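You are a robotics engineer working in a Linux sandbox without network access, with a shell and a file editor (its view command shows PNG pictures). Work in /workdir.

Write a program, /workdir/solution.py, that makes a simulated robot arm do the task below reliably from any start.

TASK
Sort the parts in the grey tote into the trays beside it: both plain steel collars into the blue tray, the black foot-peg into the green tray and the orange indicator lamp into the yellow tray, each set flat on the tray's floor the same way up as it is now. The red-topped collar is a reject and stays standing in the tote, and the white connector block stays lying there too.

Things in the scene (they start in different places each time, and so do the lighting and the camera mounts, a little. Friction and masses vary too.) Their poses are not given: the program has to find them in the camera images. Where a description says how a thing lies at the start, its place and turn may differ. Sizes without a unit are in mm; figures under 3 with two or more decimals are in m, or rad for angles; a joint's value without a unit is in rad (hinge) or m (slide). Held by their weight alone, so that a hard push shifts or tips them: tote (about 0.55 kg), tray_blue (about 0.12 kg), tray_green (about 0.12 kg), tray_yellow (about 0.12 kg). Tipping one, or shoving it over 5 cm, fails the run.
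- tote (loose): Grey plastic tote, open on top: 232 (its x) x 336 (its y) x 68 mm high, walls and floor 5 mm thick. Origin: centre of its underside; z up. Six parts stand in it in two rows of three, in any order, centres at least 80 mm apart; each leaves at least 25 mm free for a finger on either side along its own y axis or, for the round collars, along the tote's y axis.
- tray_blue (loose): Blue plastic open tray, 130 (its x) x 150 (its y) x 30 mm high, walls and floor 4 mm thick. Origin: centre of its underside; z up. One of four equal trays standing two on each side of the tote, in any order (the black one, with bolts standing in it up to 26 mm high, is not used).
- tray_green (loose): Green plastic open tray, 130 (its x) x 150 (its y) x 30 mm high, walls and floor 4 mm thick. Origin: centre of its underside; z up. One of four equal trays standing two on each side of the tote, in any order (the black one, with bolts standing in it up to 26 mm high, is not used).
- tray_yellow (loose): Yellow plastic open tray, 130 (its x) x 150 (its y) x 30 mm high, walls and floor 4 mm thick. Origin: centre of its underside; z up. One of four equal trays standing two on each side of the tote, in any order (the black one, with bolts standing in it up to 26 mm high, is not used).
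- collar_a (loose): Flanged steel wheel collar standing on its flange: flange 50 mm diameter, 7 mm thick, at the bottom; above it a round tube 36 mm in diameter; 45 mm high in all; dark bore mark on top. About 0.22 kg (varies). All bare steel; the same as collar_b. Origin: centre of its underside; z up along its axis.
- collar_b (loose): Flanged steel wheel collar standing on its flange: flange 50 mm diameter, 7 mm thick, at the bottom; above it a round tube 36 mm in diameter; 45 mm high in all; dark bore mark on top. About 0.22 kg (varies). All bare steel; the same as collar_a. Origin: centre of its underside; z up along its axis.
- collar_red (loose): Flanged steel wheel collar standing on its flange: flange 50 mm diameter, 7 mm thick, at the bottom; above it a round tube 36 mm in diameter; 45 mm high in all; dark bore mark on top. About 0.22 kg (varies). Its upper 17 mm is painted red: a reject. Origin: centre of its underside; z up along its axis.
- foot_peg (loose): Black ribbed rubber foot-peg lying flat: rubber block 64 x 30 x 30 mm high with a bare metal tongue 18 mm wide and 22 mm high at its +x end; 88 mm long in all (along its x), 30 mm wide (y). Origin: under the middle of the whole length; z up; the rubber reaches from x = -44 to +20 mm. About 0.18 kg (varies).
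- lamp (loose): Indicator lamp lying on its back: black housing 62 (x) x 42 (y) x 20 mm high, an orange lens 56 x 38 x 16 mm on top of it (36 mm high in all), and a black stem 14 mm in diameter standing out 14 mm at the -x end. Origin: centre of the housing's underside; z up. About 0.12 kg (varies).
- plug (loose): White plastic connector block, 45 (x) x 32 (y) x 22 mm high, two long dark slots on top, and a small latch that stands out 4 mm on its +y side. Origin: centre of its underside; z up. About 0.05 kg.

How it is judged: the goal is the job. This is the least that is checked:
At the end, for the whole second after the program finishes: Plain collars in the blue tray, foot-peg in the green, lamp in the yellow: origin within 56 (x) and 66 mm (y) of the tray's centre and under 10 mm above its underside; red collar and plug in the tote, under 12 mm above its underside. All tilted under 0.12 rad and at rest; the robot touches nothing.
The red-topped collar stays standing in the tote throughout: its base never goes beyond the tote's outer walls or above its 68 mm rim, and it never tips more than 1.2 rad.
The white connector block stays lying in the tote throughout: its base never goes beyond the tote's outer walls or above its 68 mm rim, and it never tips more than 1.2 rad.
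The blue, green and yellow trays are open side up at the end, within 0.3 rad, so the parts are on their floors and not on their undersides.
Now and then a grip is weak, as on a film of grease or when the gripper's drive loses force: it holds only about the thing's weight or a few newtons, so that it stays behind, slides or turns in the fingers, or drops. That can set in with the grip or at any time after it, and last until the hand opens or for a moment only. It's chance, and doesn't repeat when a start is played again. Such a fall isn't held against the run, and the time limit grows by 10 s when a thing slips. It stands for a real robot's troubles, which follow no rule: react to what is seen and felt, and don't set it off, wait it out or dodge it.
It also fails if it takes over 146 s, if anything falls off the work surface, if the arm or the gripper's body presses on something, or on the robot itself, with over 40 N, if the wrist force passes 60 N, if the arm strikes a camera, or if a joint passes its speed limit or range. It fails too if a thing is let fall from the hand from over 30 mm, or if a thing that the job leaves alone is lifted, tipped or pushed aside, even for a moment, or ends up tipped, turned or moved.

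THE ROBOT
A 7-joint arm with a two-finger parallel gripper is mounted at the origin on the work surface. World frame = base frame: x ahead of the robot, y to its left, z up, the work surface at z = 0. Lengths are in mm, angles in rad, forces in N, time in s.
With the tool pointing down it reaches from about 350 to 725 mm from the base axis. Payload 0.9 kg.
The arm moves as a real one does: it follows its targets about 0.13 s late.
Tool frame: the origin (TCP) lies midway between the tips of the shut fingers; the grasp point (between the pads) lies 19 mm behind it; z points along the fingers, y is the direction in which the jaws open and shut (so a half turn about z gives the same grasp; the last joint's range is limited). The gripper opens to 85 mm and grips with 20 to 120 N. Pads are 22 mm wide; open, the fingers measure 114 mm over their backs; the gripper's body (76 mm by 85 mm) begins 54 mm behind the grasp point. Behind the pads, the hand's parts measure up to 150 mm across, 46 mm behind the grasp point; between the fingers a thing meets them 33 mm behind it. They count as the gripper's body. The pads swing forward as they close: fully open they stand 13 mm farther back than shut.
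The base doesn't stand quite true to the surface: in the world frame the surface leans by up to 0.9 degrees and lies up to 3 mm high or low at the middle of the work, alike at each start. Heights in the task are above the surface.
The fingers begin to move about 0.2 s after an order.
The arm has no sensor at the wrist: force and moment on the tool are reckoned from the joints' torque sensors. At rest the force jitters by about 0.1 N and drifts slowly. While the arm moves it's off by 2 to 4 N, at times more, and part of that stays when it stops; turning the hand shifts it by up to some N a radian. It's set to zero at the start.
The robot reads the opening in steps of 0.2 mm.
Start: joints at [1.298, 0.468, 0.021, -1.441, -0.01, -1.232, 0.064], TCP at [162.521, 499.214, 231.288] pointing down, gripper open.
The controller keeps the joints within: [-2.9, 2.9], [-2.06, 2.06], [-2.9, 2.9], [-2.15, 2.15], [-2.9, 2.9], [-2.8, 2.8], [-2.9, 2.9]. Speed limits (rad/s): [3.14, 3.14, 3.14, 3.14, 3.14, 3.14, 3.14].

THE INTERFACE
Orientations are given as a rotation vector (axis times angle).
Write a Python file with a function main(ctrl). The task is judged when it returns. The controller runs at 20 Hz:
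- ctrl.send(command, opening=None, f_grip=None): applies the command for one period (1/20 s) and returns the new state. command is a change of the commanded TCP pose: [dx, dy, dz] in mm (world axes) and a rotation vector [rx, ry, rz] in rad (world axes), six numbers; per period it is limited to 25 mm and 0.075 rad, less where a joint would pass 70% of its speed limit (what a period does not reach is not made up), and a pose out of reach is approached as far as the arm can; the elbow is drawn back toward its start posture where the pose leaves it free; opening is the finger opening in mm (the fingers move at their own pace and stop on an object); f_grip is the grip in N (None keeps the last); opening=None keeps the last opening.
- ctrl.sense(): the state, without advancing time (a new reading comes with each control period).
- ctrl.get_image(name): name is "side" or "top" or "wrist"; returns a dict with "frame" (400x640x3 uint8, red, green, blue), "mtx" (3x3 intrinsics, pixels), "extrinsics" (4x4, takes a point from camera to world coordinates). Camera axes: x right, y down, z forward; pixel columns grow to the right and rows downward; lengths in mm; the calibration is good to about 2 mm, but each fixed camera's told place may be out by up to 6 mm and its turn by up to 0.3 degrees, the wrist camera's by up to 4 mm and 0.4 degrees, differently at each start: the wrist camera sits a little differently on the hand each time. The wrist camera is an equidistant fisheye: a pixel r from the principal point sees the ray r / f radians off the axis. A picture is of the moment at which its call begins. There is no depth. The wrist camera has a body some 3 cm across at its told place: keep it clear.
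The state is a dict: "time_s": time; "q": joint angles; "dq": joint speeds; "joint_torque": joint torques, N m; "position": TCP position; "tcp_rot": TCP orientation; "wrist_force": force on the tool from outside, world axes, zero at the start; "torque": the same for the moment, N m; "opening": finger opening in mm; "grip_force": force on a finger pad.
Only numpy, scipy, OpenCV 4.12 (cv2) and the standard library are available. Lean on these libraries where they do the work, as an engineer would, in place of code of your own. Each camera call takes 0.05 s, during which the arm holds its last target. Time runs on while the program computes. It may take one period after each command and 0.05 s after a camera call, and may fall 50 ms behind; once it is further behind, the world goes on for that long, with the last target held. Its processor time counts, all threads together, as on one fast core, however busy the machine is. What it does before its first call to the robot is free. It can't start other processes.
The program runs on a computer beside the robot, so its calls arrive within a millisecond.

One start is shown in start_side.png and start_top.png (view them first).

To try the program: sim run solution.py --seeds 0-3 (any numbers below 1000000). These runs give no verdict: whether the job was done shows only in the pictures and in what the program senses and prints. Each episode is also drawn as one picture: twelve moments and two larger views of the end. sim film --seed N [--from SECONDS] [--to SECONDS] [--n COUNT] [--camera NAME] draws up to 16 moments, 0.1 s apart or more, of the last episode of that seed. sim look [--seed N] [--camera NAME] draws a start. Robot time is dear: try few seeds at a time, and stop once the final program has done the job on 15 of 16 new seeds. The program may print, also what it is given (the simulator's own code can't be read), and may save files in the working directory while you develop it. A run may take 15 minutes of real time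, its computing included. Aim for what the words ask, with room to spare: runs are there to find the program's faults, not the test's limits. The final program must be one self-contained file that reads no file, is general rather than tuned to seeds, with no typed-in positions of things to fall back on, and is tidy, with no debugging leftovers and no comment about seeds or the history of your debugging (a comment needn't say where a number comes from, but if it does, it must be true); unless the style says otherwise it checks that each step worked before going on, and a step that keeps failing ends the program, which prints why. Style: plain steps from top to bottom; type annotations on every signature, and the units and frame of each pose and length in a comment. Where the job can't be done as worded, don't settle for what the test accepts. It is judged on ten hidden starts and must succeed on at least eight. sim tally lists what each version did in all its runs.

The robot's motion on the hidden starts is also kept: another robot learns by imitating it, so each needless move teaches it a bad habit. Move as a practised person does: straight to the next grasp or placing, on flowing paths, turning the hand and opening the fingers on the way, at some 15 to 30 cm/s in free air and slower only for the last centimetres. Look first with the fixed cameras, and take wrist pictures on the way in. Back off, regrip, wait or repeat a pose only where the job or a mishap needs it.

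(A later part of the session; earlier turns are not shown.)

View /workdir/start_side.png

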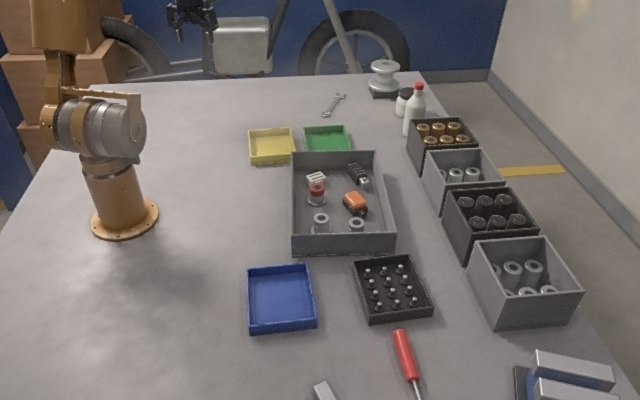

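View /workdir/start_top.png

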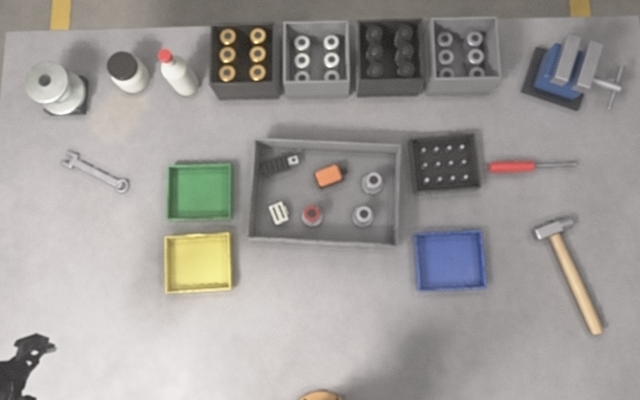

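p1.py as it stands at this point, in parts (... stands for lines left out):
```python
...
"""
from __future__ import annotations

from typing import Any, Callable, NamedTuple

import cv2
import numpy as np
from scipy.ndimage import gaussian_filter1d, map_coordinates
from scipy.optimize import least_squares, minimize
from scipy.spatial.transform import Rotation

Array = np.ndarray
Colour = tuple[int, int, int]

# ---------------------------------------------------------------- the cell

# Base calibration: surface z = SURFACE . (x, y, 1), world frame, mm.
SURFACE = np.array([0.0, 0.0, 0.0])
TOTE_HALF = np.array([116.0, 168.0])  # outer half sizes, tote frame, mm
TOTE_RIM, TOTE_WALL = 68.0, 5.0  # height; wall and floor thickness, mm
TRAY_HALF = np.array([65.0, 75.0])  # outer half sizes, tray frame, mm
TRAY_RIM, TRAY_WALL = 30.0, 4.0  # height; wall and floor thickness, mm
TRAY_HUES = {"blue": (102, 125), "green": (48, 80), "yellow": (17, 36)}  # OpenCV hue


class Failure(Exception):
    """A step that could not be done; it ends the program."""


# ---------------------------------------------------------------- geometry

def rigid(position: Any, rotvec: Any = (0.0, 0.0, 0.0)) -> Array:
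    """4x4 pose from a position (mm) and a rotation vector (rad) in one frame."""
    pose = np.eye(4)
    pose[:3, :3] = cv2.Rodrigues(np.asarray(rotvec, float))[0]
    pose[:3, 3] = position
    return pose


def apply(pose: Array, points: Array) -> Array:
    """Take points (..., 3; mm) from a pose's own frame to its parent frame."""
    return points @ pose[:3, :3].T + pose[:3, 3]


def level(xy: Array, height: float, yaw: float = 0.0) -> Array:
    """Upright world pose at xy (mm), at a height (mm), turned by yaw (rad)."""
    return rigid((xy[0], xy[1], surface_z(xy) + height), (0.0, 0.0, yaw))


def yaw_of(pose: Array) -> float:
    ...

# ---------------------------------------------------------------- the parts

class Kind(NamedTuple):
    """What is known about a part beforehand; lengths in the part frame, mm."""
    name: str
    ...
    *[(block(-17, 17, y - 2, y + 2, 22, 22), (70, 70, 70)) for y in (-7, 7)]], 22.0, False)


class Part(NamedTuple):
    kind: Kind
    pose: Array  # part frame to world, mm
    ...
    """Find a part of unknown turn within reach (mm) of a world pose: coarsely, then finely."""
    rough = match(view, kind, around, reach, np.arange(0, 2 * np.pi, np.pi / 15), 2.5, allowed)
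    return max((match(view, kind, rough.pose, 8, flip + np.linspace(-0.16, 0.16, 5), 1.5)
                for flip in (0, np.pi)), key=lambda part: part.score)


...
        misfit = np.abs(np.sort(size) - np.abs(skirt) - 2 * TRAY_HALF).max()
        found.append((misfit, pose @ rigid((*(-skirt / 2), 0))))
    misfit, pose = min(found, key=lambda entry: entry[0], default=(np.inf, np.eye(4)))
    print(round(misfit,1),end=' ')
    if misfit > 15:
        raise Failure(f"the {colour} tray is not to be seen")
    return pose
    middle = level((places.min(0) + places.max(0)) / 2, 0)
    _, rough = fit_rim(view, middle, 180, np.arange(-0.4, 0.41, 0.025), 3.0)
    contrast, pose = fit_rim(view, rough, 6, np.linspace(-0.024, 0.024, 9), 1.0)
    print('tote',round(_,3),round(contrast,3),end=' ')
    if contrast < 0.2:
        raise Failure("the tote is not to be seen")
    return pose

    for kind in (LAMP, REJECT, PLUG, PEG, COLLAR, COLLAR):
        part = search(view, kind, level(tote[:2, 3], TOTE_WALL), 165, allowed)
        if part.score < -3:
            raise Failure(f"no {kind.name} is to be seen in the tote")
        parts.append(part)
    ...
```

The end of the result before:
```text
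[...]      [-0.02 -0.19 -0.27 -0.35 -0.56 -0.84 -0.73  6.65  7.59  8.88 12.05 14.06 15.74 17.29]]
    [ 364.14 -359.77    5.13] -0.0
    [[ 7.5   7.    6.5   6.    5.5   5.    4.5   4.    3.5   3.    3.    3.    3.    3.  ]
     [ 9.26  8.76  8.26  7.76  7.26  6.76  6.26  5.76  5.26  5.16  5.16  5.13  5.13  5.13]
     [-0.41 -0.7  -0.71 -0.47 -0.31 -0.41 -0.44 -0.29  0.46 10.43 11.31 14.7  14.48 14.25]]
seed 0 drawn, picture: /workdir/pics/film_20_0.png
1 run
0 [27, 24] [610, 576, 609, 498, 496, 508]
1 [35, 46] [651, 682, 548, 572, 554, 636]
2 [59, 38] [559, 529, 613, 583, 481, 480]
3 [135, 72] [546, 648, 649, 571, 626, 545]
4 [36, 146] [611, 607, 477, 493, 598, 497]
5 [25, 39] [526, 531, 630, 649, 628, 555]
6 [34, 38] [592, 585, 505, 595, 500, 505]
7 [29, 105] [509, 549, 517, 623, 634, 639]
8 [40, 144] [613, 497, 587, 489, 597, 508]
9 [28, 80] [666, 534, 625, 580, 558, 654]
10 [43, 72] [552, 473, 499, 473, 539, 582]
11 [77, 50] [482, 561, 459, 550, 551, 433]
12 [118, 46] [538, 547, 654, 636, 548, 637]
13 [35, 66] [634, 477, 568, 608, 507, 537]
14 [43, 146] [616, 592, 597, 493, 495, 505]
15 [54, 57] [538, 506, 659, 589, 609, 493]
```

```bash
cd /workdir; python3 - <<'E'
import re
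s=open('p1.py').read()
s=s.replace("    print('tote',round(_,3),round(contrast,3),end=' ')\n","").replace("    print(round(misfit,1),end=' ')\n","").replace("part.score < -3","part.score < 0.4")
s=s.replace("from typing import","from itertools import product\nfrom operator import attrgetter, itemgetter\nfrom typing import")
s=s.replace("gaussian_filter1d, map","convolve1d, map").replace(", minimize","").replace("from scipy.spatial.transform import Rotation\n","")
s=re.sub(r"lambda (\w+): \1\[0\]","itemgetter(0)",s).replace("lambda part: part.score",'attrgetter("score")')
s=s.replace("""# Base calibration: surface z = SURFACE . (x, y, 1), world frame, mm.
SURFACE = np.array([0.0, 0.0, 0.0])""","""# How the base stands to the surface, measured by touch: z = SURFACE . (x, y, 1), world, mm.
SURFACE = np.array([0.0142, -0.0045, -5.65])""")
s=s.replace('''    """Upright world pose at xy (mm), at a height (mm), turned by yaw (rad)."""
    return rigid((xy[0], xy[1], surface_z(xy) + height), (0.0, 0.0, yaw))
''','''    """World pose square to the surface, at xy (mm) and a height (mm), turned by yaw (rad)."""
    lean = (SURFACE[1], -SURFACE[0], 0.0)
    return rigid((xy[0], xy[1], surface_z(xy) + height), lean) @ spun(0, 0, yaw)


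def height_of(pose: Array) -> float:
    """Height (mm) of a world pose above the surface."""
    return float(pose[2, 3]) - surface_z(pose[:2, 3])


def raised(pose: Array, rise: float) -> Array:
    """A world pose moved straight up by rise (mm)."""
    return rigid((0, 0, rise)) @ pose
''').replace('''def apply(''','''def spun(rx: float, ry: float, rz: float) -> Array:
    """4x4 pose of a pure turn, given as a rotation vector (rad)."""
    return rigid((0, 0, 0), (rx, ry, rz))


def apply(''',1)
a=s.index("class Kind");b=s.index("class Part")
s=s[:a]+'''class Hold(NamedTuple):
    """One way to hold a part; part frame, mm and rad."""
    turn: float  # of the jaws about the part's z axis, from its y axis
    width: float  # between the pads
    tips: tuple[float, float, float]  # the point midway between the fingertips
    cost: float  # 0 for the surest hold


class Kind(NamedTuple):
    """What is known about a part beforehand; lengths in the part frame, mm."""
    name: str
    solids: list[tuple[Array, Colour]]  # convex pieces in drawing order
    half: tuple[float, float]  # half sizes of the footprint
    top: float
    round: bool
    holds: list[Hold]  # none for a part that stays in the tote


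GREY, STEEL, BLACK = (120, 120, 120), (185, 185, 185), (45, 45, 45)
COLLAR = Kind(
    "collar",
    [(drum(25, 0, 7), (105, 105, 105)), (drum(25, 7, 7), (155, 155, 155)),
     (drum(18, 7, 45), GREY), (drum(18, 45, 45), STEEL), (drum(10, 45, 45), (85, 85, 85))],
    (25, 25), 45, True,
    [Hold(turn, 36, (0, 0, 20), 0) for turn in np.arange(0, np.pi, np.pi / 18)])
REJECT = Kind(
    "red collar",
    COLLAR.solids[:3] + [(drum(18, 28, 45), (180, 80, 80)), COLLAR.solids[4]],
    (25, 25), 45, True, [])
PEG = Kind(
    "foot-peg",
    [(block(-44, 20, -15, 15, 0, 30), BLACK), (block(20, 44, -9, 9, 0, 22), (100, 100, 100)),
     (block(20, 44, -9, 9, 22, 22), (205, 205, 205)), (drum(4, 22, 22, 34), (80, 80, 80)),
     (block(-44, 20, -15, 15, 30, 30), (55, 55, 55)),
     *[(block(x - 3, x + 3, -15, 15, 30, 30), (80, 80, 80)) for x in range(-36, 13, 12)]],
    (44, 15), 30, False,
    [Hold(0, 30, (-5, 0, 8), 0), Hold(0, 30, (-5, 0, 13), 0.7), Hold(0, 30, (-5, 0, 18), 2)])
LAMP = Kind(  # The stem is hard to see, so the footprint allows for one at each end.
    "lamp",
    [(block(-31, 31, -21, 21, 0, 20), (60, 60, 60)),
     (np.vstack([block(-28, 28, -16, 16, 22, 34), block(-25, 25, -19, 19, 22, 34)]),
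      (235, 135, 85))],
    (45, 21), 36, False,
    [Hold(0, 42, (0, 0, 8), 0), Hold(0, 42, (0, 0, 12), 0.5),  # by the housing
     Hold(0, 38, (0, 0, 23), 2), Hold(np.pi / 2, 56, (0, 0, 23), 2)])  # by the lens
PLUG = Kind(
    "connector block",
    [(block(-22.5, 22.5, -16, 16, 0, 22), (150, 150, 150)),
     (block(-8, 8, 16, 20, 16, 16), (215, 215, 215)),
     (block(-22.5, 22.5, -16, 16, 22, 22), (225, 225, 225)),
     *[(block(-17, 17, y - 2, y + 2, 22, 22), (70, 70, 70)) for y in (-7, 7)]],
    (22.5, 20), 22, False, [])


'''+s[b:]
open('p1.py','w').write(s)
E
cat > p2.py <<'E'


# ---------------------------------------------------------------- planning

class Scene(NamedTuple):
    """Where things are; world poses, mm."""
    tote: Array
    trays: dict[str, Array]
    parts: list[Part]


class Grasp(NamedTuple):
    tool: Array  # tool frame to part frame, mm
    width: float  # expected opening when shut on the part, mm
    opening: float  # opening on the way in and out, mm
    cost: float


def hand_points(opening: float) -> Array:
    """Points on the outside of the hand at an opening (mm); tool frame, mm."""
    # From the tip backward: a finger's thickness behind its pad's face, and its half width.
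    back = np.arange(0.0, 100.0, 4.0)
    thick = np.interp(back, (0, 10, 13, 48, 55, 100), (8, 8, 12, 32, 33, 48))
    wide = np.interp(back, (0, 30, 40), (11, 11, 14))
    edges = [(wide, thick), (0 * wide, thick), (np.where(back < 38, 11, 20), 0 * thick)]
    fingers = [np.c_[sx * x, sy * (opening / 2 + y), -back - pad_setback(opening)]
               for (x, y), sx, sy in product(edges, (-1, 1), (-1, 1))]
    return np.vstack(fingers + [BODY_POINTS])


def pad_setback(opening: float) -> float:
    """How far (mm) the fingertips stand behind the TCP at an opening (mm)."""
    return 57.0 - float(np.sqrt(57.2 ** 2 - (opening / 2 - 5.6) ** 2))


def clearance(scene: Scene, skip: int, points: Array) -> float:
    """Least distance (mm) from world points (mm) to any wall, or any part but number `skip`."""
    gaps = []  # per obstacle: how far each point is beside it and above it
    boxes = [(scene.tote, TOTE_HALF, TOTE_RIM, TOTE_WALL)]
    boxes += [(tray, TRAY_HALF, TRAY_RIM, TRAY_WALL) for tray in scene.trays.values()]
    for pose, half, rim, wall in boxes:
        x, y, z = apply(np.linalg.inv(pose), points).T
        outside = np.maximum(np.abs(x) - half[0], np.abs(y) - half[1])
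        gaps.append((np.abs(outside + wall / 2) - wall / 2, z - rim))
    for kind, pose, _ in scene.parts[:skip] + scene.parts[skip + 1:]:
        x, y, z = apply(np.linalg.inv(pose), points).T
        if kind.round:
            gaps += [(np.hypot(x, y) - radius, np.abs(z - top / 2) - top / 2)
                     for radius, top in ((25, 7), (18, 45))]
        else:
            gaps.append((np.maximum(np.abs(x) - kind.half[0], np.abs(y) - kind.half[1]),
                         np.abs(z - kind.top / 2) - kind.top / 2))
    beside, above = np.swapaxes(gaps, 0, 1)
    corner = (beside > 0) & (above > 0)
    return float(np.where(corner, np.hypot(beside, above), np.maximum(beside, above)).min())


def coordinates(tool: Array) -> Array:
    """A world tool pose as x, y, z (mm), tilt about x and y, and heading (rad).

    The heading is counted from the direction away from the base, as the last joint counts it.
    """
    axis = np.array([tool[1, 2], -tool[0, 2], 0.0])
    tilt = axis / np.sinc(np.arccos(np.clip(-tool[2, 2], -1, 1)) / np.pi)
    outward = np.arctan2(tool[1, 3], tool[0, 3])
    return np.r_[tool[:3, 3], tilt[:2], outward + wrap(yaw_of(spun(*-tilt) @ tool) - outward)]


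def tool_pose(place: Array) -> Array:
    """The world tool pose (mm) with these coordinates."""
    return rigid(place[:3], (*place[3:5], 0)) @ spun(0, 0, place[5]) @ DOWN


def turn_cost(start: Array, end: Array) -> float:
    """Cost of turning the hand between two world poses; large where the last joint nears its end."""
    heading = coordinates(end)[5]
    twist = abs(heading - np.arctan2(end[1, 3], end[0, 3]))
    return 0.6 * abs(heading - coordinates(start)[5]) + 10 * max(0.0, twist - 1.9)


def plan_grasp(scene: Scene, index: int, hand: Array) -> Grasp:
    """The plainest grasp of a part that keeps clear of its surroundings.

    The hand, now at the world pose `hand` (mm), leans only where a wall leaves it no room.
    """
    kind, pose, _ = scene.parts[index]
    pitches = (0,) if kind.round else (0, -0.2, 0.2, -0.4, 0.4)  # about the jaws' axis, rad
    rolls = (0,) if kind.round else (0, -0.08, 0.08, -0.16, 0.16, -0.24, 0.24)  # across it, rad
    options = sorted((hold.cost + 3 * abs(pitch) + 20 * abs(roll), hold, pitch, roll)
                     for hold, pitch, roll in product(kind.holds, pitches, rolls))
    best, best_room = Grasp(DOWN, 0, 0, np.inf), 0.0
    for cost, hold, pitch, roll in options:
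        if cost > best.cost:
            break
        opening = hold.width + (14 if kind.round else 9)
        tool = (rigid(hold.tips, (0, 0, hold.turn)) @ spun(roll, 0, 0) @ rigid((0, 0, 6))
                @ spun(0, pitch, 0) @ DOWN
                @ rigid((0, 0, 6 - 8 * abs(pitch) + pad_setback(hold.width))))
        room = clearance(scene, index, apply(pose @ tool, hand_points(opening)))
        cost += 1.5 * max(0.0, 4 - room) + 0.2 * max(0.0, 10 - room)
        for either in (tool, tool @ spun(0, 0, np.pi)):
            total = cost + turn_cost(hand, pose @ either)
            if total < best.cost:
                best, best_room = Grasp(either, hold.width, opening, total), room
    if best_room < -2:
        return best._replace(cost=np.inf)
    return best


def plan_place(scene: Scene, index: int, grasp: Grasp) -> Array:
    """World pose (mm) for a part in its tray: room all round, for the least turn of the hand."""
    kind, pose, _ = scene.parts[index]
    tray = scene.trays[DESTINATION[kind.name]]
    # Tray frame, mm: a collar goes toward a corner, which leaves room for the other one.
    spots = list(product((-20, 20), (-29, 29))) if kind.round else [(0, 0)]
    load = np.vstack([apply(grasp.tool, hand_points(grasp.opening)), kind.solids[0][0]])
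    best = (np.inf, 0.0, tray)
    for turn, spot in product((0, -0.4, 0.4, -0.8, 0.8, -1.2, 1.2), spots):
        if 0.6 * abs(turn) > best[0]:
            break
        goal = level(apply(tray, np.r_[spot, 0]), TRAY_WALL, yaw_of(pose) + turn)
        room = clearance(scene, index, apply(goal, load))
        cost = 0.3 * max(0.0, 10 - room) + turn_cost(pose @ grasp.tool, goal @ grasp.tool)
        best = min(best, (cost, room, goal), key=itemgetter(0))
    if best[1] < 0:
        raise Failure(f"there is no room for the {kind.name} in its tray")
    return best[2]


def route(start: Array, legs: list[tuple[Array, float]]) -> Array:
    """Tool coordinates, one row a period, through (world pose in mm, speed in mm/s) legs.

    A running average rounds the corners and eases the start and the stop.
    """
    places = np.array([coordinates(start)] + [coordinates(pose) for pose, _ in legs])
    steps = np.diff(places, axis=0)
    spans = np.maximum(np.linalg.norm(steps[:, :3], axis=1) / [speed for _, speed in legs],
                       np.linalg.norm(steps[:, 3:], axis=1) / TURN_SPEED)
    knots = np.r_[0, np.cumsum(spans + 1e-6)]
    times = np.arange(-3, knots[-1] / PERIOD + 5) * PERIOD
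    sharp = np.column_stack([np.interp(times, knots, column) for column in places.T])
    window = np.hanning(11)[1:-1]
    return convolve1d(sharp, window / window.sum(), axis=0, mode="nearest")


# ---------------------------------------------------------------- the robot

class Robot:
    """The controller, with the commanded tool pose and the wrist camera's correction."""

    def __init__(self, ctrl: Any) -> None:
        self.ctrl = ctrl
        self.state = ctrl.sense()
        self.target = self.tool()  # commanded tool pose, world, mm
        self.mount = np.eye(4)  # true wrist camera frame to its told frame, mm
        self.mount = calibrate_wrist(self.look("wrist"), self.tool(), self.state["opening"])

    def tool(self) -> Array:
        """Measured tool pose, world, mm."""
        return rigid(self.state["position"], self.state["tcp_rot"])

    def look(self, name: str) -> View:
        """Take a picture."""
        image, wrist = self.ctrl.get_image(name), name == "wrist"
        pose = image["extrinsics"] @ self.mount if wrist else image["extrinsics"]
        return View(image["frame"], image["mtx"], pose, wrist)

    def step(self, target: Array, opening: float | None = None) -> None:
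        """Command a world tool pose (mm) and an opening (mm) for one period."""
        shift = target[:3, 3] - self.target[:3, 3]
        turn = cv2.Rodrigues(target[:3, :3] @ self.target[:3, :3].T)[0].ravel()
        share = 1 / max(1.0, np.linalg.norm(shift) / 24, np.linalg.norm(turn) / 0.074)
        self.state = self.ctrl.send(np.r_[shift, turn] * share, opening, GRIP_FORCE)
        self.target = (rigid(self.target[:3, 3] + shift * share, turn * share)
                       @ rigid(-self.target[:3, 3]) @ self.target)

    def follow(self, path: Array, opening: float | None = None) -> None:
        """Move along rows of tool coordinates, with the fingers going to an opening (mm)."""
        for place in path:
            self.step(tool_pose(place), opening)

    def push(self) -> float:
        """Upward force on the tool, N."""
        return float(self.state["wrist_force"][2])

    def holds(self, grasp: Grasp) -> bool:
        """Whether something as wide as the grasped part keeps the fingers apart."""
        return self.state["opening"] > grasp.width - 8


# ---------------------------------------------------------------- the steps

def survey(robot: Robot) -> Scene:
    """Find the trays, the tote and the parts with the top camera."""
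    view = robot.look("top")
    trays = {colour: find_tray(view, colour) for colour in TRAY_HUES}
    tote = find_tote(view, list(trays.values()))
    return Scene(tote, trays, find_parts(view, tote))


def refit(view: View, part: Part, reach: float) -> Part:
    """Fit a part in a wrist picture, within reach (mm) of where it is believed to be."""
    return match(view, part.kind, part.pose, reach, np.linspace(-0.12, 0.12, 5), 1.0)


def choose(scene: Scene, waiting: list[int], hand: Array) -> tuple[int, Grasp]:
    """The next part and its grasp: one that is easy to take and near the hand (world pose, mm)."""
    options = []
    for index in waiting:
        grasp = plan_grasp(scene, index, hand)
        way = np.linalg.norm(scene.parts[index].pose[:2, 3] - hand[:2, 3])
        options.append((grasp.cost + way / 150, index, grasp))
    cost, index, grasp = min(options, key=itemgetter(0))
    if np.isinf(cost):
        raise Failure(f"there is no room for the fingers at the {scene.parts[index].kind.name}")
    return index, grasp


def reach_for(robot: Robot, scene: Scene, index: int, grasp: Grasp, first: bool) -> bool:
    """Bring the open fingers round a part, correcting the aim from a picture on the way down.

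    The first correction is the top camera's error, and so applies to the whole scene.
    """
    part = scene.parts[index]
    goal = part.pose @ grasp.tool  # world, mm
    hover_height = HOVER_HEIGHT + (30 if first else 0)
    hover = goal @ rigid((0, 0, (hover_height - height_of(goal)) / goal[2, 2]))
    clear = raised(robot.target, max(0.0, CARRY_HEIGHT - height_of(robot.target)))
    path = route(robot.target, [(clear, LIFT_SPEED), (hover, TRAVEL_SPEED),
                                (goal @ rigid((0, 0, -20)), LOWER_SPEED), (goal, 80)])
    way_left = np.linalg.norm(path[:, :3] - goal[:3, 3], axis=1)
    shot = np.flatnonzero(way_left > np.linalg.norm(hover[:3, 3] - goal[:3, 3]) - 20)[-1]
    robot.follow(path[:shot], grasp.opening)

    seen = refit(robot.look("wrist"), part, 20)
    if seen.score < LIKENESS:
        return False
    if first:
        shift = seen.pose[:3, 3] - part.pose[:3, 3]
        for pose in (scene.tote, *scene.trays.values(), *(each.pose for each in scene.parts)):
            pose[:3, 3] += shift
    scene.parts[index] = seen
    path = path[shot + 1:]  # the picture took one period
    blend = (1 - np.cos(np.pi * np.minimum(np.arange(1, len(path) + 1) / 6, 1))) / 2
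    path += blend[:, None] * (coordinates(seen.pose @ grasp.tool) - coordinates(goal))

    unloaded = robot.push()
    for count, place in enumerate(path):
        # The fingers answer late, so they are told to shut just before the hand arrives.
        robot.step(tool_pose(place), 0 if count >= len(path) - 2 else None)
        if robot.push() - unloaded > 12:
            robot.step(raised(robot.tool(), 2), grasp.opening)
            return False
    return True


def grip(robot: Robot, grasp: Grasp) -> bool:
    """Shut the fingers, and tell whether they stopped on the part."""
    for count in range(25):
        before = robot.state["opening"]
        robot.step(robot.target, 0)
        stopped = abs(robot.state["opening"] - before) < 0.3
        if stopped and (robot.state["grip_force"] > 0.6 * GRIP_FORCE or count > 10):
            break
    return robot.holds(grasp)


def carry(robot: Robot, scene: Scene, index: int, grasp: Grasp, goal: Array) -> bool:
    """Lift a part over the rim and set it down at a world pose (mm); False if it gets lost."""
    kind, pose, score = scene.parts[index]
    down = goal @ grasp.tool  # world, mm
    over = raised(down, CARRY_HEIGHT - TRAY_WALL)
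    path = route(robot.target, [
        (raised(robot.target, CARRY_HEIGHT - height_of(pose)), LIFT_SPEED), (over, TRAVEL_SPEED),
        (raised(down, 12), LOWER_SPEED), (raised(down, 2), 40), (raised(down, -5), TOUCH_SPEED)])
    shot = np.flatnonzero(path[:, 2] > over[2, 3] - 6)[-1]

    def advance(place: Array) -> bool:
        robot.step(tool_pose(place))
        scene.parts[index] = Part(kind, robot.tool() @ np.linalg.inv(grasp.tool), score)
        return robot.holds(grasp)

    if not all(advance(place) for place in path[:shot]):
        return False

    # A part that has slid or turned in the fingers will touch early: then go down slowly.
    held = scene.parts[index]
    seen = match(robot.look("wrist"), kind, held.pose, 12, [0.0], 1.0)
    path = path[shot + 1:]
    if seen.score < 0.3 or np.linalg.norm(seen.pose[:3, 3] - held.pose[:3, 3]) > 4:
        print(f"The {kind.name} may have moved in the fingers: lowering it slowly.")
        path = route(robot.target, [(raised(down, 45), LOWER_SPEED), (raised(down, -5), 25)])

    pushes = [robot.push()]
    for place in path:
        if not advance(place):
            return False
        near = robot.tool()[2, 3] - down[2, 3] < 3
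        if robot.push() - np.median(pushes[-8:]) > (2.5 if near else 6):
            robot.step(raised(robot.target, robot.tool()[2, 3] - robot.target[2, 3]))
            return True
        pushes.append(robot.push())
    return True


def release(robot: Robot, grasp: Grasp) -> None:
    """Open the fingers until they are clear of the part."""
    for _ in range(30):
        robot.step(robot.target, grasp.opening)
        if robot.state["opening"] > grasp.opening - 3 and robot.state["grip_force"] < 1:
            return
    raise Failure("the fingers do not open")


def main(ctrl: Any) -> None:
    cv2.setNumThreads(1)
    robot = Robot(ctrl)
    scene = survey(robot)
    waiting = [i for i, part in enumerate(scene.parts) if part.kind.holds]
    first = True
    while waiting:
        index, grasp = choose(scene, waiting, robot.target)
        assert reach_for(robot, scene, index, grasp, first)
        first = False
        goal = plan_place(scene, index, grasp)
        assert grip(robot, grasp)
        assert carry(robot, scene, index, grasp, goal)
        release(robot, grasp)
        waiting.remove(index)
    robot.follow(route(robot.target, [(raised(robot.target, 80), LIFT_SPEED)]))
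E
python3 - <<'E'
s=open('p1.py').read()
s=s.replace('''  # OpenCV hue
''','''  # OpenCV hue
DESTINATION = {"collar": "blue", "foot-peg": "green", "lamp": "yellow"}
LIKENESS = 0.45  # least score at which a picture is taken to show a part

DOWN = np.diag([1.0, -1.0, -1.0, 1.0])  # tool pointing down, in an upright frame
BODY_POINTS = np.array(list(product(  # the gripper's body, tool frame, mm
    (-38, 0, 38), (-43, -20, 0, 20, 43), range(-133, -72, 10))), float)
PERIOD = 0.05  # s
TRAVEL_SPEED, LIFT_SPEED, LOWER_SPEED, TOUCH_SPEED = 280.0, 200.0, 160.0, 14.0  # mm/s
TURN_SPEED = 1.1  # rad/s
CARRY_HEIGHT = 100.0  # of the lowest thing on the hand while it crosses the rim, mm
HOVER_HEIGHT = 120.0  # of the TCP where the way down to a part begins, mm
GRIP_FORCE = 40.0  # N
''')
open('solution.py','w').write(s+open('p2.py').read())
E
cat > dbg_tail.py <<'E'


import pickle,time
np.set_printoptions(precision=1,suppress=True,linewidth=200)
_L=dict(log=[],ims=[],ev=[]);_main=main
class _C:
    def __init__(s,c): s.c=c
    def sense(s): return s.c.sense()
    def send(s,cmd,o=None,f=None):
        cmd,o,f=_inject(cmd,o,f)
        st=s.c.send(cmd,o,f);_L['log'].append((np.array(cmd),o,st));return st
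    def get_image(s,n):
        im=s.c.get_image(n);_L['ims'].append((_t(),n,im));return im
def _inject(c,o,f): return c,o,f
def _t(): return round(_L['log'][-1][2]['time_s'],2) if _L['log'] else 0
def _wrap(n,post):
    f=globals()[n]
    def g(*a,**k):
        t=time.process_time();r=f(*a,**k);m=post(r,*a)
        if m: print(_t(),n,m,f'cpu{time.process_time()-t:.2f}' if n in('match','choose') else '')
        _L['ev'].append((_t(),n)) if n!='match' else 0
        return r
    globals()[n]=g
_wrap('match',lambda r,v,k,g,re,tu,st,*a: v.fisheye and st==1.0 and f'{k.name} {r.score:.2f} d{(r.pose-g)[:2,3]} {wrap(yaw_of(r.pose)-yaw_of(g)):.2f}')
_wrap('choose',lambda r,sc,w,h:f'{sc.parts[r[0]].kind.name} w{r[1].width} cost{r[1].cost:.1f} z{r[1].tool[2,3]:.0f} axis{np.degrees(r[1].tool[:2,2])} room{clearance(sc,r[0],apply(sc.parts[r[0]].pose@r[1].tool,hand_points(r[1].opening))):.1f}')
_wrap('grip',lambda r,ro,g:f"{r} {ro.state['opening']:.1f} F{ro.state['grip_force']:.0f} err{(ro.tool()-ro.target)[:3,3]} {ro.state['wrist_force']}")
_wrap('carry',lambda r,ro,sc,i,g,goal:f"{r} d{(sc.parts[i].pose-goal)[:3,3]} {ro.state['opening']:.1f} {ro.state['wrist_force']}")
def main(ctrl):
    try: _main(_C(ctrl))
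    finally:
        _L['ims'].append((_t(),'top',ctrl.get_image('top')));_L['ims'].append((_t(),'side',ctrl.get_image('side')))
        k=int(_L['ims'][-2][2]['extrinsics'][0,3]*1000);print('key',k);pickle.dump(_L,open(f'data/run_{k}.pkl','wb'))
E
cat solution.py dbg_tail.py > dbg.py; sim run dbg.py --seeds 0; sim run dbg.py --seeds 5
```

```text
seed 0: ran (27.06 s, 0.51 s of it while the program computed)
  peaks (forces smoothed over 0.04 s; joint_speed as a share of its limit): {'wrist_N': 24.91, 'joint_speed': 0.39}
  printed:
    0 choose collar w36 cost0.0 z19 axis[0. 0.] room11.7 cpu0.16
    3.11 match collar 0.91 d[-4.5 -1. ] 0.00 cpu0.01
    4.46 grip True 34.8 F41 err[0.6 0.3 0.9] [-4.7  4.3 23.3] 
    6.11 match collar 0.51 d[ 0.7 -0.3] 0.00 cpu0.00
    7.26 carry True d[0.6 0.4 1.1] 34.8 [-1.1  6.  21.3] 
    7.56 choose collar w36 cost0.0 z19 axis[0. 0.] room11.1 cpu0.18
    8.97 match collar 0.90 d[-0.   0.2] 0.00 cpu0.01
    10.22 grip True 34.8 F40 err[0.5 0.3 1.1] [-1.7  1.1 19.5] 
    11.72 match collar 0.48 d[ 0.7 -0.5] 0.00 cpu0.00
    12.93 carry True d[0.4 0.  1.2] 34.8 [ 0.4  4.3 15.5] 
    13.22 choose lamp w38 cost4.5 z25 axis[-22.3   0. ] room5.4 cpu0.20
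    15.16 match lamp 0.73 d[-2.2 -0.5] -0.01 cpu0.04
    16.31 grip True 36.8 F44 err[ 0.3 -0.4  1.1] [ 1.9  0.8 14.4] 
    17.51 match lamp 0.42 d[0.8 0.2] 0.00 cpu0.01
    18.71 carry True d[0.7 0.7 1.2] 36.8 [ 1.5 -1.1  5.4] 
    19.01 choose foot-peg w30 cost8.0 z14 axis[ 11.4 -13.3] room3.7 cpu0.10
    21.01 match foot-peg 0.61 d[-2.7  1.8] 0.02 cpu0.04
    22.21 grip True 30.6 F38 err[0.5 0.8 1.3] [ 2.5 -6.9 14.7] 
    23.41 match foot-peg 0.50 d[ 0.3 -0.4] 0.00 cpu0.01
    24.56 carry True d[0.3 1.2 1.6] 30.5 [ 3.5 -3.9  5.6] 
    key 286624
seed 0 drawn, picture: /workdir/pics/film_21_0.png
1 run
seed 5: stopped at 5.03 s: the program stopped with an error, or used up its computing time (5.03 s, 0.58 s of it while the program computed)
  peaks (forces smoothed over 0.04 s; joint_speed as a share of its limit): {'wrist_N': 21.25, 'joint_speed': 0.19}
  printed:
    Traceback (most recent call last):
      File "/workdir/dbg.py", line 769, in main
        try: _main(_C(ctrl))
             ~~~~~^^^^^^^^^^
      File "/workdir/dbg.py", line 737, in main
        assert carry(robot, scene, index, grasp, goal)
               ~~~~~^^^^^^^^^^^^^^^^^^^^^^^^^^^^^^^^^^
    AssertionError
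    0 choose collar w36 cost0.0 z19 axis[0. 0.] room15.9 cpu0.18
    3.03 match collar 0.87 d[1.2 0.6] 0.00 cpu0.01
    4.43 grip True 34.8 F41 err[0.6 0.3 1. ] [-2.5  0.2 18. ] 
    4.93 carry False d[  -6.5 -287.3   36.8] 27.5 [-0.3 -0.4 -0.2] 
    key 278911
seed 5 drawn, picture: /workdir/pics/film_22_5.png
1 run
```

View /workdir/pics/film_21_0.png

```bash
cd /workdir; cat > lg.py <<'E'
import pickle,sys,numpy as np,cv2
np.set_printoptions(precision=1,suppress=True,linewidth=200)
L=pickle.load(open(f'data/run_{sys.argv[1]}.pkl','rb'))
a=list(map(float,sys.argv[2:]))
for c,o,s in L['log']:
    if any(x<=s['time_s']<=y for x,y in zip(a[::2],a[1::2])): print(f"{s['time_s']:.2f}",c[:3],o,s['position'],s['wrist_force'],round(s['opening'],1),round(s['grip_force'],1))
I=[cv2.putText(i[2]['frame'].copy(),str(i[0]),(5,25),0,.8,(0,255,0),2) for i in L['ims'][2:]][:15];I+=[I[0]*0]*(-len(I)%3)
cv2.imwrite('pics/l.png',np.vstack([np.hstack(I[i:i+3]) for i in range(0,len(I),3)])[...,::-1])
E
python3 lg.py 278911 4 5.1; echo; python3 lg.py 286624 4 4.9 6.6 8 21.8 22.7 24.2 25.2
```

View /workdir/pics/l.png

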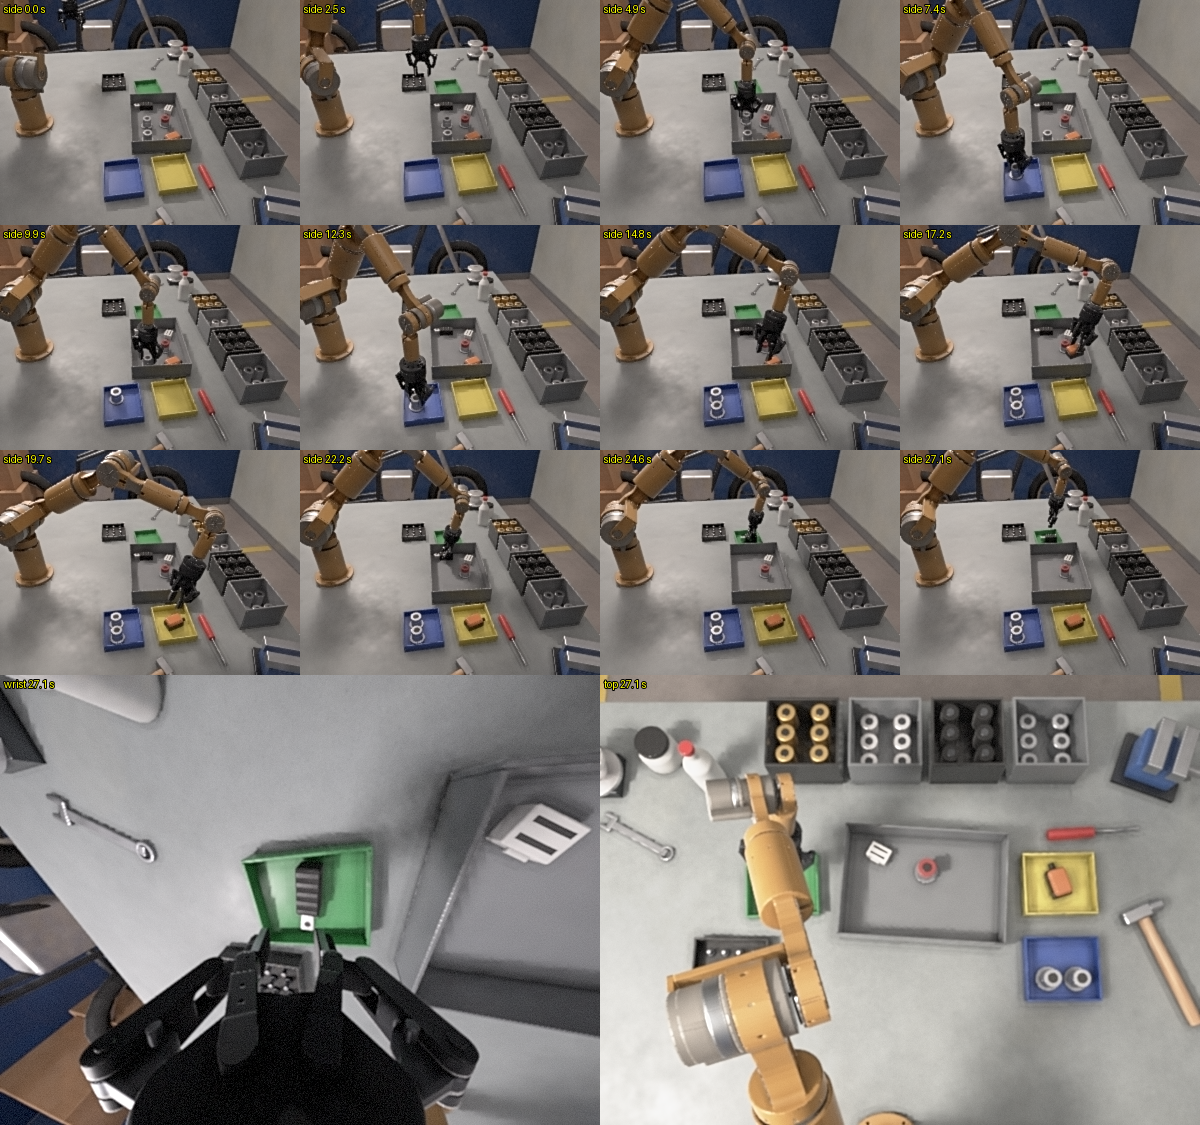

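```text
4.03 [ 0.  -0.  -0.8] None [553.6  55.2  30.6] [ 0.4 -1.2  0.9] 50.1 0.0
4.08 [ 0.  -0.  -0.3] 0 [553.6  55.1  28.8] [ 0.5 -1.   0.7] 50.1 0.0
4.13 [ 0.  -0.  -0.1] 0 [553.6  55.1  27.7] [ 0.3 -1.   0.7] 50.1 0.0
4.18 [0. 0. 0.] 0 [553.6  55.1  27.1] [ 0.4 -1.1  0.8] 50.1 0.0
4.23 [0. 0. 0.] 0 [553.7  55.1  26.9] [ 0.2 -1.2  0.9] 50.1 0.0
4.28 [0. 0. 0.] 0 [553.7  55.1  26.8] [ 0.4 -1.2  0.8] 44.1 0.0
4.33 [0. 0. 0.] 0 [553.7  55.1  26.6] [ 0.2 -1.1  0.8] 36.8 0.0
4.38 [0. 0. 0.] 0 [553.9  55.   26.8] [-0.6  0.3 13.4] 34.8 40.9
4.43 [0. 0. 0.] 0 [553.9  55.   26.8] [-2.5  0.2 18. ] 34.8 41.3
4.48 [0.  0.  0.2] None [553.9  55.   26.7] [-4.4  0.4 21.1] 34.8 41.7
4.53 [0.  0.  0.9] None [554.   55.   26.6] [ 3.  -1.1  4.5] 34.8 40.9
4.58 [0.  0.  2.2] None [554.   55.1  26.4] [ 1.1 -1.2  4.1] 34.8 41.2
4.63 [0. 0. 4.] None [553.9  55.1  26.3] [ 0.6 -1.3  0.5] 35.6 11.3
4.68 [0. 0. 6.] None [553.2  55.   27. ] [ 1.3 -1.  -0.5] 35.6 7.2
4.73 [0.  0.  7.8] None [551.8  54.8  29.7] [ 1.2 -0.8 -1.1] 35.6 6.4
4.78 [0.  0.  9.1] None [550.4  54.6  34.6] [ 1.1 -1.2 -1.6] 35.6 5.4
4.83 [0.  0.  9.8] None [550.   54.5  41.8] [ 0.1 -0.7 -1.4] 35.6 3.5
4.88 [ 0.  0. 10.] None [550.4  54.6  50.7] [-0.5 -0.2 -1.2] 35.3 2.7
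4.93 [0.  0.1 9.9] None [551.1  54.6  60.4] [-0.3 -0.4 -0.2] 27.5 0.0

4.01 [ 0.  -0.  -1.6] None [485.6 -80.4  34.1] [-0.8  0.8 -0.2] 50.1 0.0
4.06 [ 0.  -0.  -0.9] None [485.5 -80.2  31.1] [-0.8  1.2 -0.1] 50.1 0.0
4.11 [ 0.  -0.  -0.3] 0 [485.3 -80.1  29. ] [-0.6  0.9 -0.2] 50.1 0.0
4.16 [ 0.  -0.  -0.1] 0 [485.3 -79.9  27.6] [-0.4  0.8 -0.1] 50.1 0.0
4.21 [0. 0. 0.] 0 [485.2 -79.7  26.9] [-0.4  1.1 -0.2] 50.1 0.0
4.26 [0. 0. 0.] 0 [485.3 -79.9  26.6] [-0.   0.8 -0.1] 50.1 0.0
4.31 [0. 0. 0.] 0 [485.3 -80.   26.4] [-0.   0.9 -0.4] 44.1 0.0
4.36 [0. 0. 0.] 0 [485.2 -80.   26.2] [-0.2  0.9 -0.5] 36.8 0.0
4.41 [0. 0. 0.] 0 [485.4 -80.1  26.4] [-2.2  3.6 16.8] 34.8 40.6
4.46 [0. 0. 0.] 0 [485.4 -80.1  26.3] [-4.7  4.3 23.3] 34.8 41.2
4.51 [0.  0.  0.2] None [485.4 -80.1  26.3] [-6.4  4.6 24.7] 34.8 41.4
4.56 [0.  0.  0.9] None [485.4 -80.1  26.3] [-6.5  4.3 22.1] 34.8 41.1
4.61 [0.  0.  2.2] None [485.4 -80.1  26.4] [-5.3  3.6 16.8] 34.8 40.7
4.66 [0. 0. 4.] None [485.4 -80.1  26.5] [-1.1  1.1  0.9] 34.8 39.6
4.71 [0. 0. 6.] None [485.1 -80.1  27.1] [ 0.4  0.7 -2.6] 34.8 40.0
4.76 [0.  0.  7.8] None [483.5 -79.9  29.6] [ 0.2  0.4 -3.9] 34.8 40.0
4.81 [0.  0.  9.1] None [481.8 -79.7  34.3] [-1.   0.4 -3.8] 34.8 40.0
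4.86 [0.  0.  9.8] None [481.2 -79.5  41.3] [-0.7 -0.2 -3.7] 34.8 40.0
6.61 [ 0.   0.  -7.2] None [ 338.9 -333.1   71.6] [ 1.3 -0.4 -1.8] 34.8 40.0
6.66 [ 0.   0.  -6.4] None [ 338.9 -333.    63.8] [ 1.8  0.2 -1.7] 34.8 40.0
6.71 [ 0.   0.  -5.2] None [ 338.9 -333.    56.4] [ 2.   0.4 -2.1] 34.8 40.0
6.76 [ 0.   0.  -4.1] None [ 338.9 -332.9   49.8] [ 0.8  0.1 -2.3] 34.8 40.0
6.81 [ 0.  0. -3.] None [ 338.9 -332.7   44. ] [ 0.5 -0.3 -2.5] 34.8 40.0
6.86 [ 0.   0.  -2.2] None [ 339.  -332.4   39.1] [ 0.9  0.1 -2.6] 34.8 40.0
6.91 [ 0.   0.  -1.7] None [ 339.1 -332.    35.2] [ 0.9  0.4 -1.7] 34.8 40.0
6.96 [ 0.   0.  -1.4] None [ 339.2 -331.7   32.2] [ 0.7 -0.2 -1.8] 34.8 40.0
7.01 [ 0.   0.  -1.1] None [ 339.3 -331.5   29.9] [ 0.8 -0.3 -2.2] 34.8 40.0
7.06 [ 0.   0.  -0.9] None [ 339.5 -331.3   28.2] [ 0.7 -0.3 -2.1] 34.8 40.0
7.11 [ 0.   0.  -0.8] None [ 339.7 -331.1   26.8] [ 0.6 -0.  -1.9] 34.8 40.0
7.16 [ 0.   0.  -0.7] None [ 339.9 -330.8   25.6] [ 0.8 -0.  -1.4] 34.8 40.0
7.21 [ 0.   0.  -0.7] None [ 339.9 -330.8   24.6] [1.2 1.  3.9] 34.8 40.8
7.26 [0.  0.  2.8] None [ 339.9 -330.8   24.5] [-1.1  6.  21.3] 34.8 42.2
7.31 [0. 0. 0.] 50 [ 339.9 -330.8   24.5] [-1.6  7.6 25.1] 34.8 42.6
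7.36 [0. 0. 0.] 50 [ 339.9 -330.9   24.6] [-0.4  4.1 14.7] 34.8 41.6
7.41 [0. 0. 0.] 50 [ 340.  -331.    24.6] [-0.9  4.3 15. ] 34.8 41.6
7.46 [0. 0. 0.] 50 [ 340.  -331.1   24.6] [-0.5  4.2 14.7] 34.8 41.6
7.51 [0. 0. 0.] 50 [ 339.8 -330.9   24.3] [ 2.  -0.3  0.4] 40.7 0.0
7.56 [0. 0. 0.] 50 [ 339.5 -330.6   24. ] [ 1.6  0.4 -0. ] 48.0 0.0
7.67 [0.  0.  0.2] 50 [ 339.  -330.4   23.6] [ 1.8  0.4 -0.4] 50.1 0.0
7.72 [0.  0.  0.9] 50 [ 339.  -330.4   23.8] [ 1.8  0.4 -0.6] 50.1 0.0
7.78 [0.  0.  2.2] 50 [ 339.1 -330.6   24.3] [ 1.9  0.7 -0.7] 50.1 0.0
7.83 [0. 0. 4.] 50 [ 339.5 -331.    25.3] [ 2.   0.1 -1. ] 50.1 0.0
7.88 [0. 0. 6.] 50 [ 339.2 -330.8   27.3] [ 2.4  0.1 -0.9] 50.1 0.0
7.92 [0.  0.  7.8] 50 [ 338.3 -329.9   30.5] [ 2.4 -0.1 -1.7] 50.1 0.0
7.97 [0.  0.  9.1] 50 [ 337.4 -329.    35.4] [ 1.3 -0.4 -1.6] 50.1 0.0
21.81 [-0.2  0.3 -1.2] None [493.4  50.4  28. ] [ 4.1 -3.1 -1.4] 39.0 0.0
21.86 [-0.1  0.2 -0.6] None [492.7  51.2  25.2] [ 3.7 -3.7 -1. ] 39.0 0.0
21.91 [-0.   0.1 -0.2] 0 [492.2  51.8  23.4] [ 3.7 -3.8 -0.6] 39.0 0.0
21.96 [-0.  0. -0.] 0 [492.   52.2  22.2] [ 3.5 -3.4 -0.8] 39.0 0.0
22.01 [0. 0. 0.] 0 [491.8  52.6  21.6] [ 3.3 -3.5 -0.6] 39.0 0.0
22.06 [0. 0. 0.] 0 [491.8  53.   21.3] [ 3.3 -3.6 -0.5] 39.0 0.0
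22.11 [0. 0. 0.] 0 [491.8  53.2  21.2] [ 3.3 -7.5 -0.7] 33.0 2.2
22.16 [0. 0. 0.] 0 [491.9  53.3  21.4] [ 2.4 -6.3 13.6] 30.6 38.3
22.21 [0. 0. 0.] 0 [491.9  53.3  21.4] [ 2.5 -6.9 14.7] 30.6 38.3
22.26 [0.  0.  0.2] None [491.9  53.3  21.4] [ 2.2 -7.4 15.5] 30.6 38.4
22.31 [0.  0.  0.9] None [491.9  53.3  21.3] [ 2.  -8.  16.5] 30.6 38.5
22.36 [0.  0.  2.2] None [491.9  53.3  21.3] [ 1.7 -8.2 17.5] 30.6 38.6
22.41 [0. 0. 4.] None [491.9  53.3  21.4] [ 3.  -7.6  7.1] 30.6 38.3
22.46 [0. 0. 6.] None [491.8  53.8  22. ] [ 3.8 -3.4 -3.8] 30.5 37.9
22.51 [0.  0.  7.8] None [490.6  54.8  24.4] [ 3.8 -3.1 -4.5] 30.5 37.9
22.56 [0.  0.  9.1] None [489.   55.4  29.1] [ 3.9 -4.  -5. ] 30.5 37.9
22.61 [0.  0.  9.8] None [487.8  55.2  36.1] [ 2.3 -4.2 -4.7] 30.5 37.9
22.66 [ 0.  0. 10.] None [487.9  54.8  44.8] [ 2.9 -4.6 -4.4] 30.5 37.9
24.21 [ 0.   0.  -1.9] None [541.3 215.7  30.7] [ 4.1 -4.3 -3.5] 30.5 37.9
24.26 [ 0.   0.  -1.5] None [541.2 215.8  27.7] [ 4.4 -4.2 -3.3] 30.5 37.9
24.31 [ 0.   0.  -1.3] None [541.2 216.   25.5] [ 4.  -4.8 -3.1] 30.5 37.9
24.36 [ 0.  0. -1.] None [541.3 216.2  23.9] [ 4.2 -4.6 -2.7] 30.5 37.9
24.41 [ 0.   0.  -0.8] None [541.3 216.2  22.6] [ 3.9 -4.8 -2.4] 30.5 37.9
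24.46 [ 0.   0.  -0.7] None [541.4 216.   21.5] [ 3.6 -5.  -2.6] 30.5 37.9
24.51 [ 0.   0.  -0.7] None [541.7 216.   20.7] [ 3.9 -3.9  2.8] 30.5 38.9
24.56 [0. 0. 3.] None [541.9 216.1  20.5] [ 3.5 -3.9  5.6] 30.5 39.5
24.61 [0. 0. 0.] 39 [541.9 216.1  20.5] [ 3.  -3.7  5. ] 30.5 39.4
24.66 [0. 0. 0.] 39 [541.9 216.   20.5] [ 2.5 -3.5  4.8] 30.5 39.3
24.71 [0. 0. 0.] 39 [542.  216.   20.5] [ 2.1 -3.7  4.9] 30.5 39.4
24.76 [0. 0. 0.] 39 [542.  216.1  20.5] [ 1.7 -3.7  5. ] 30.5 39.4
24.81 [0. 0. 0.] 39 [542.  215.7  20.3] [ 3.4 -3.9  0.3] 36.3 0.0
24.86 [0.  0.  0.2] None [542.  215.3  20.2] [ 3.4 -4.1 -0.2] 38.9 0.0
24.91 [0.  0.  0.9] None [541.9 215.2  20.2] [ 3.  -4.  -0.2] 39.0 0.0
24.96 [0.  0.  2.2] None [541.7 215.1  20.2] [ 3.2 -4.  -0.5] 39.0 0.0
25.01 [0. 0. 4.] None [541.2 215.   20.6] [ 3.5 -4.3 -1. ] 39.0 0.0
25.06 [0. 0. 6.] None [540.5 214.9  22.1] [ 3.4 -4.4 -1.5] 39.0 0.0
25.11 [0.  0.  7.8] None [539.7 214.7  25.4] [ 3.8 -3.9 -2.3] 39.0 0.0
25.16 [0.  0.  9.1] None [538.8 214.4  30.5] [ 3.2 -4.  -2.5] 39.0 0.0
```

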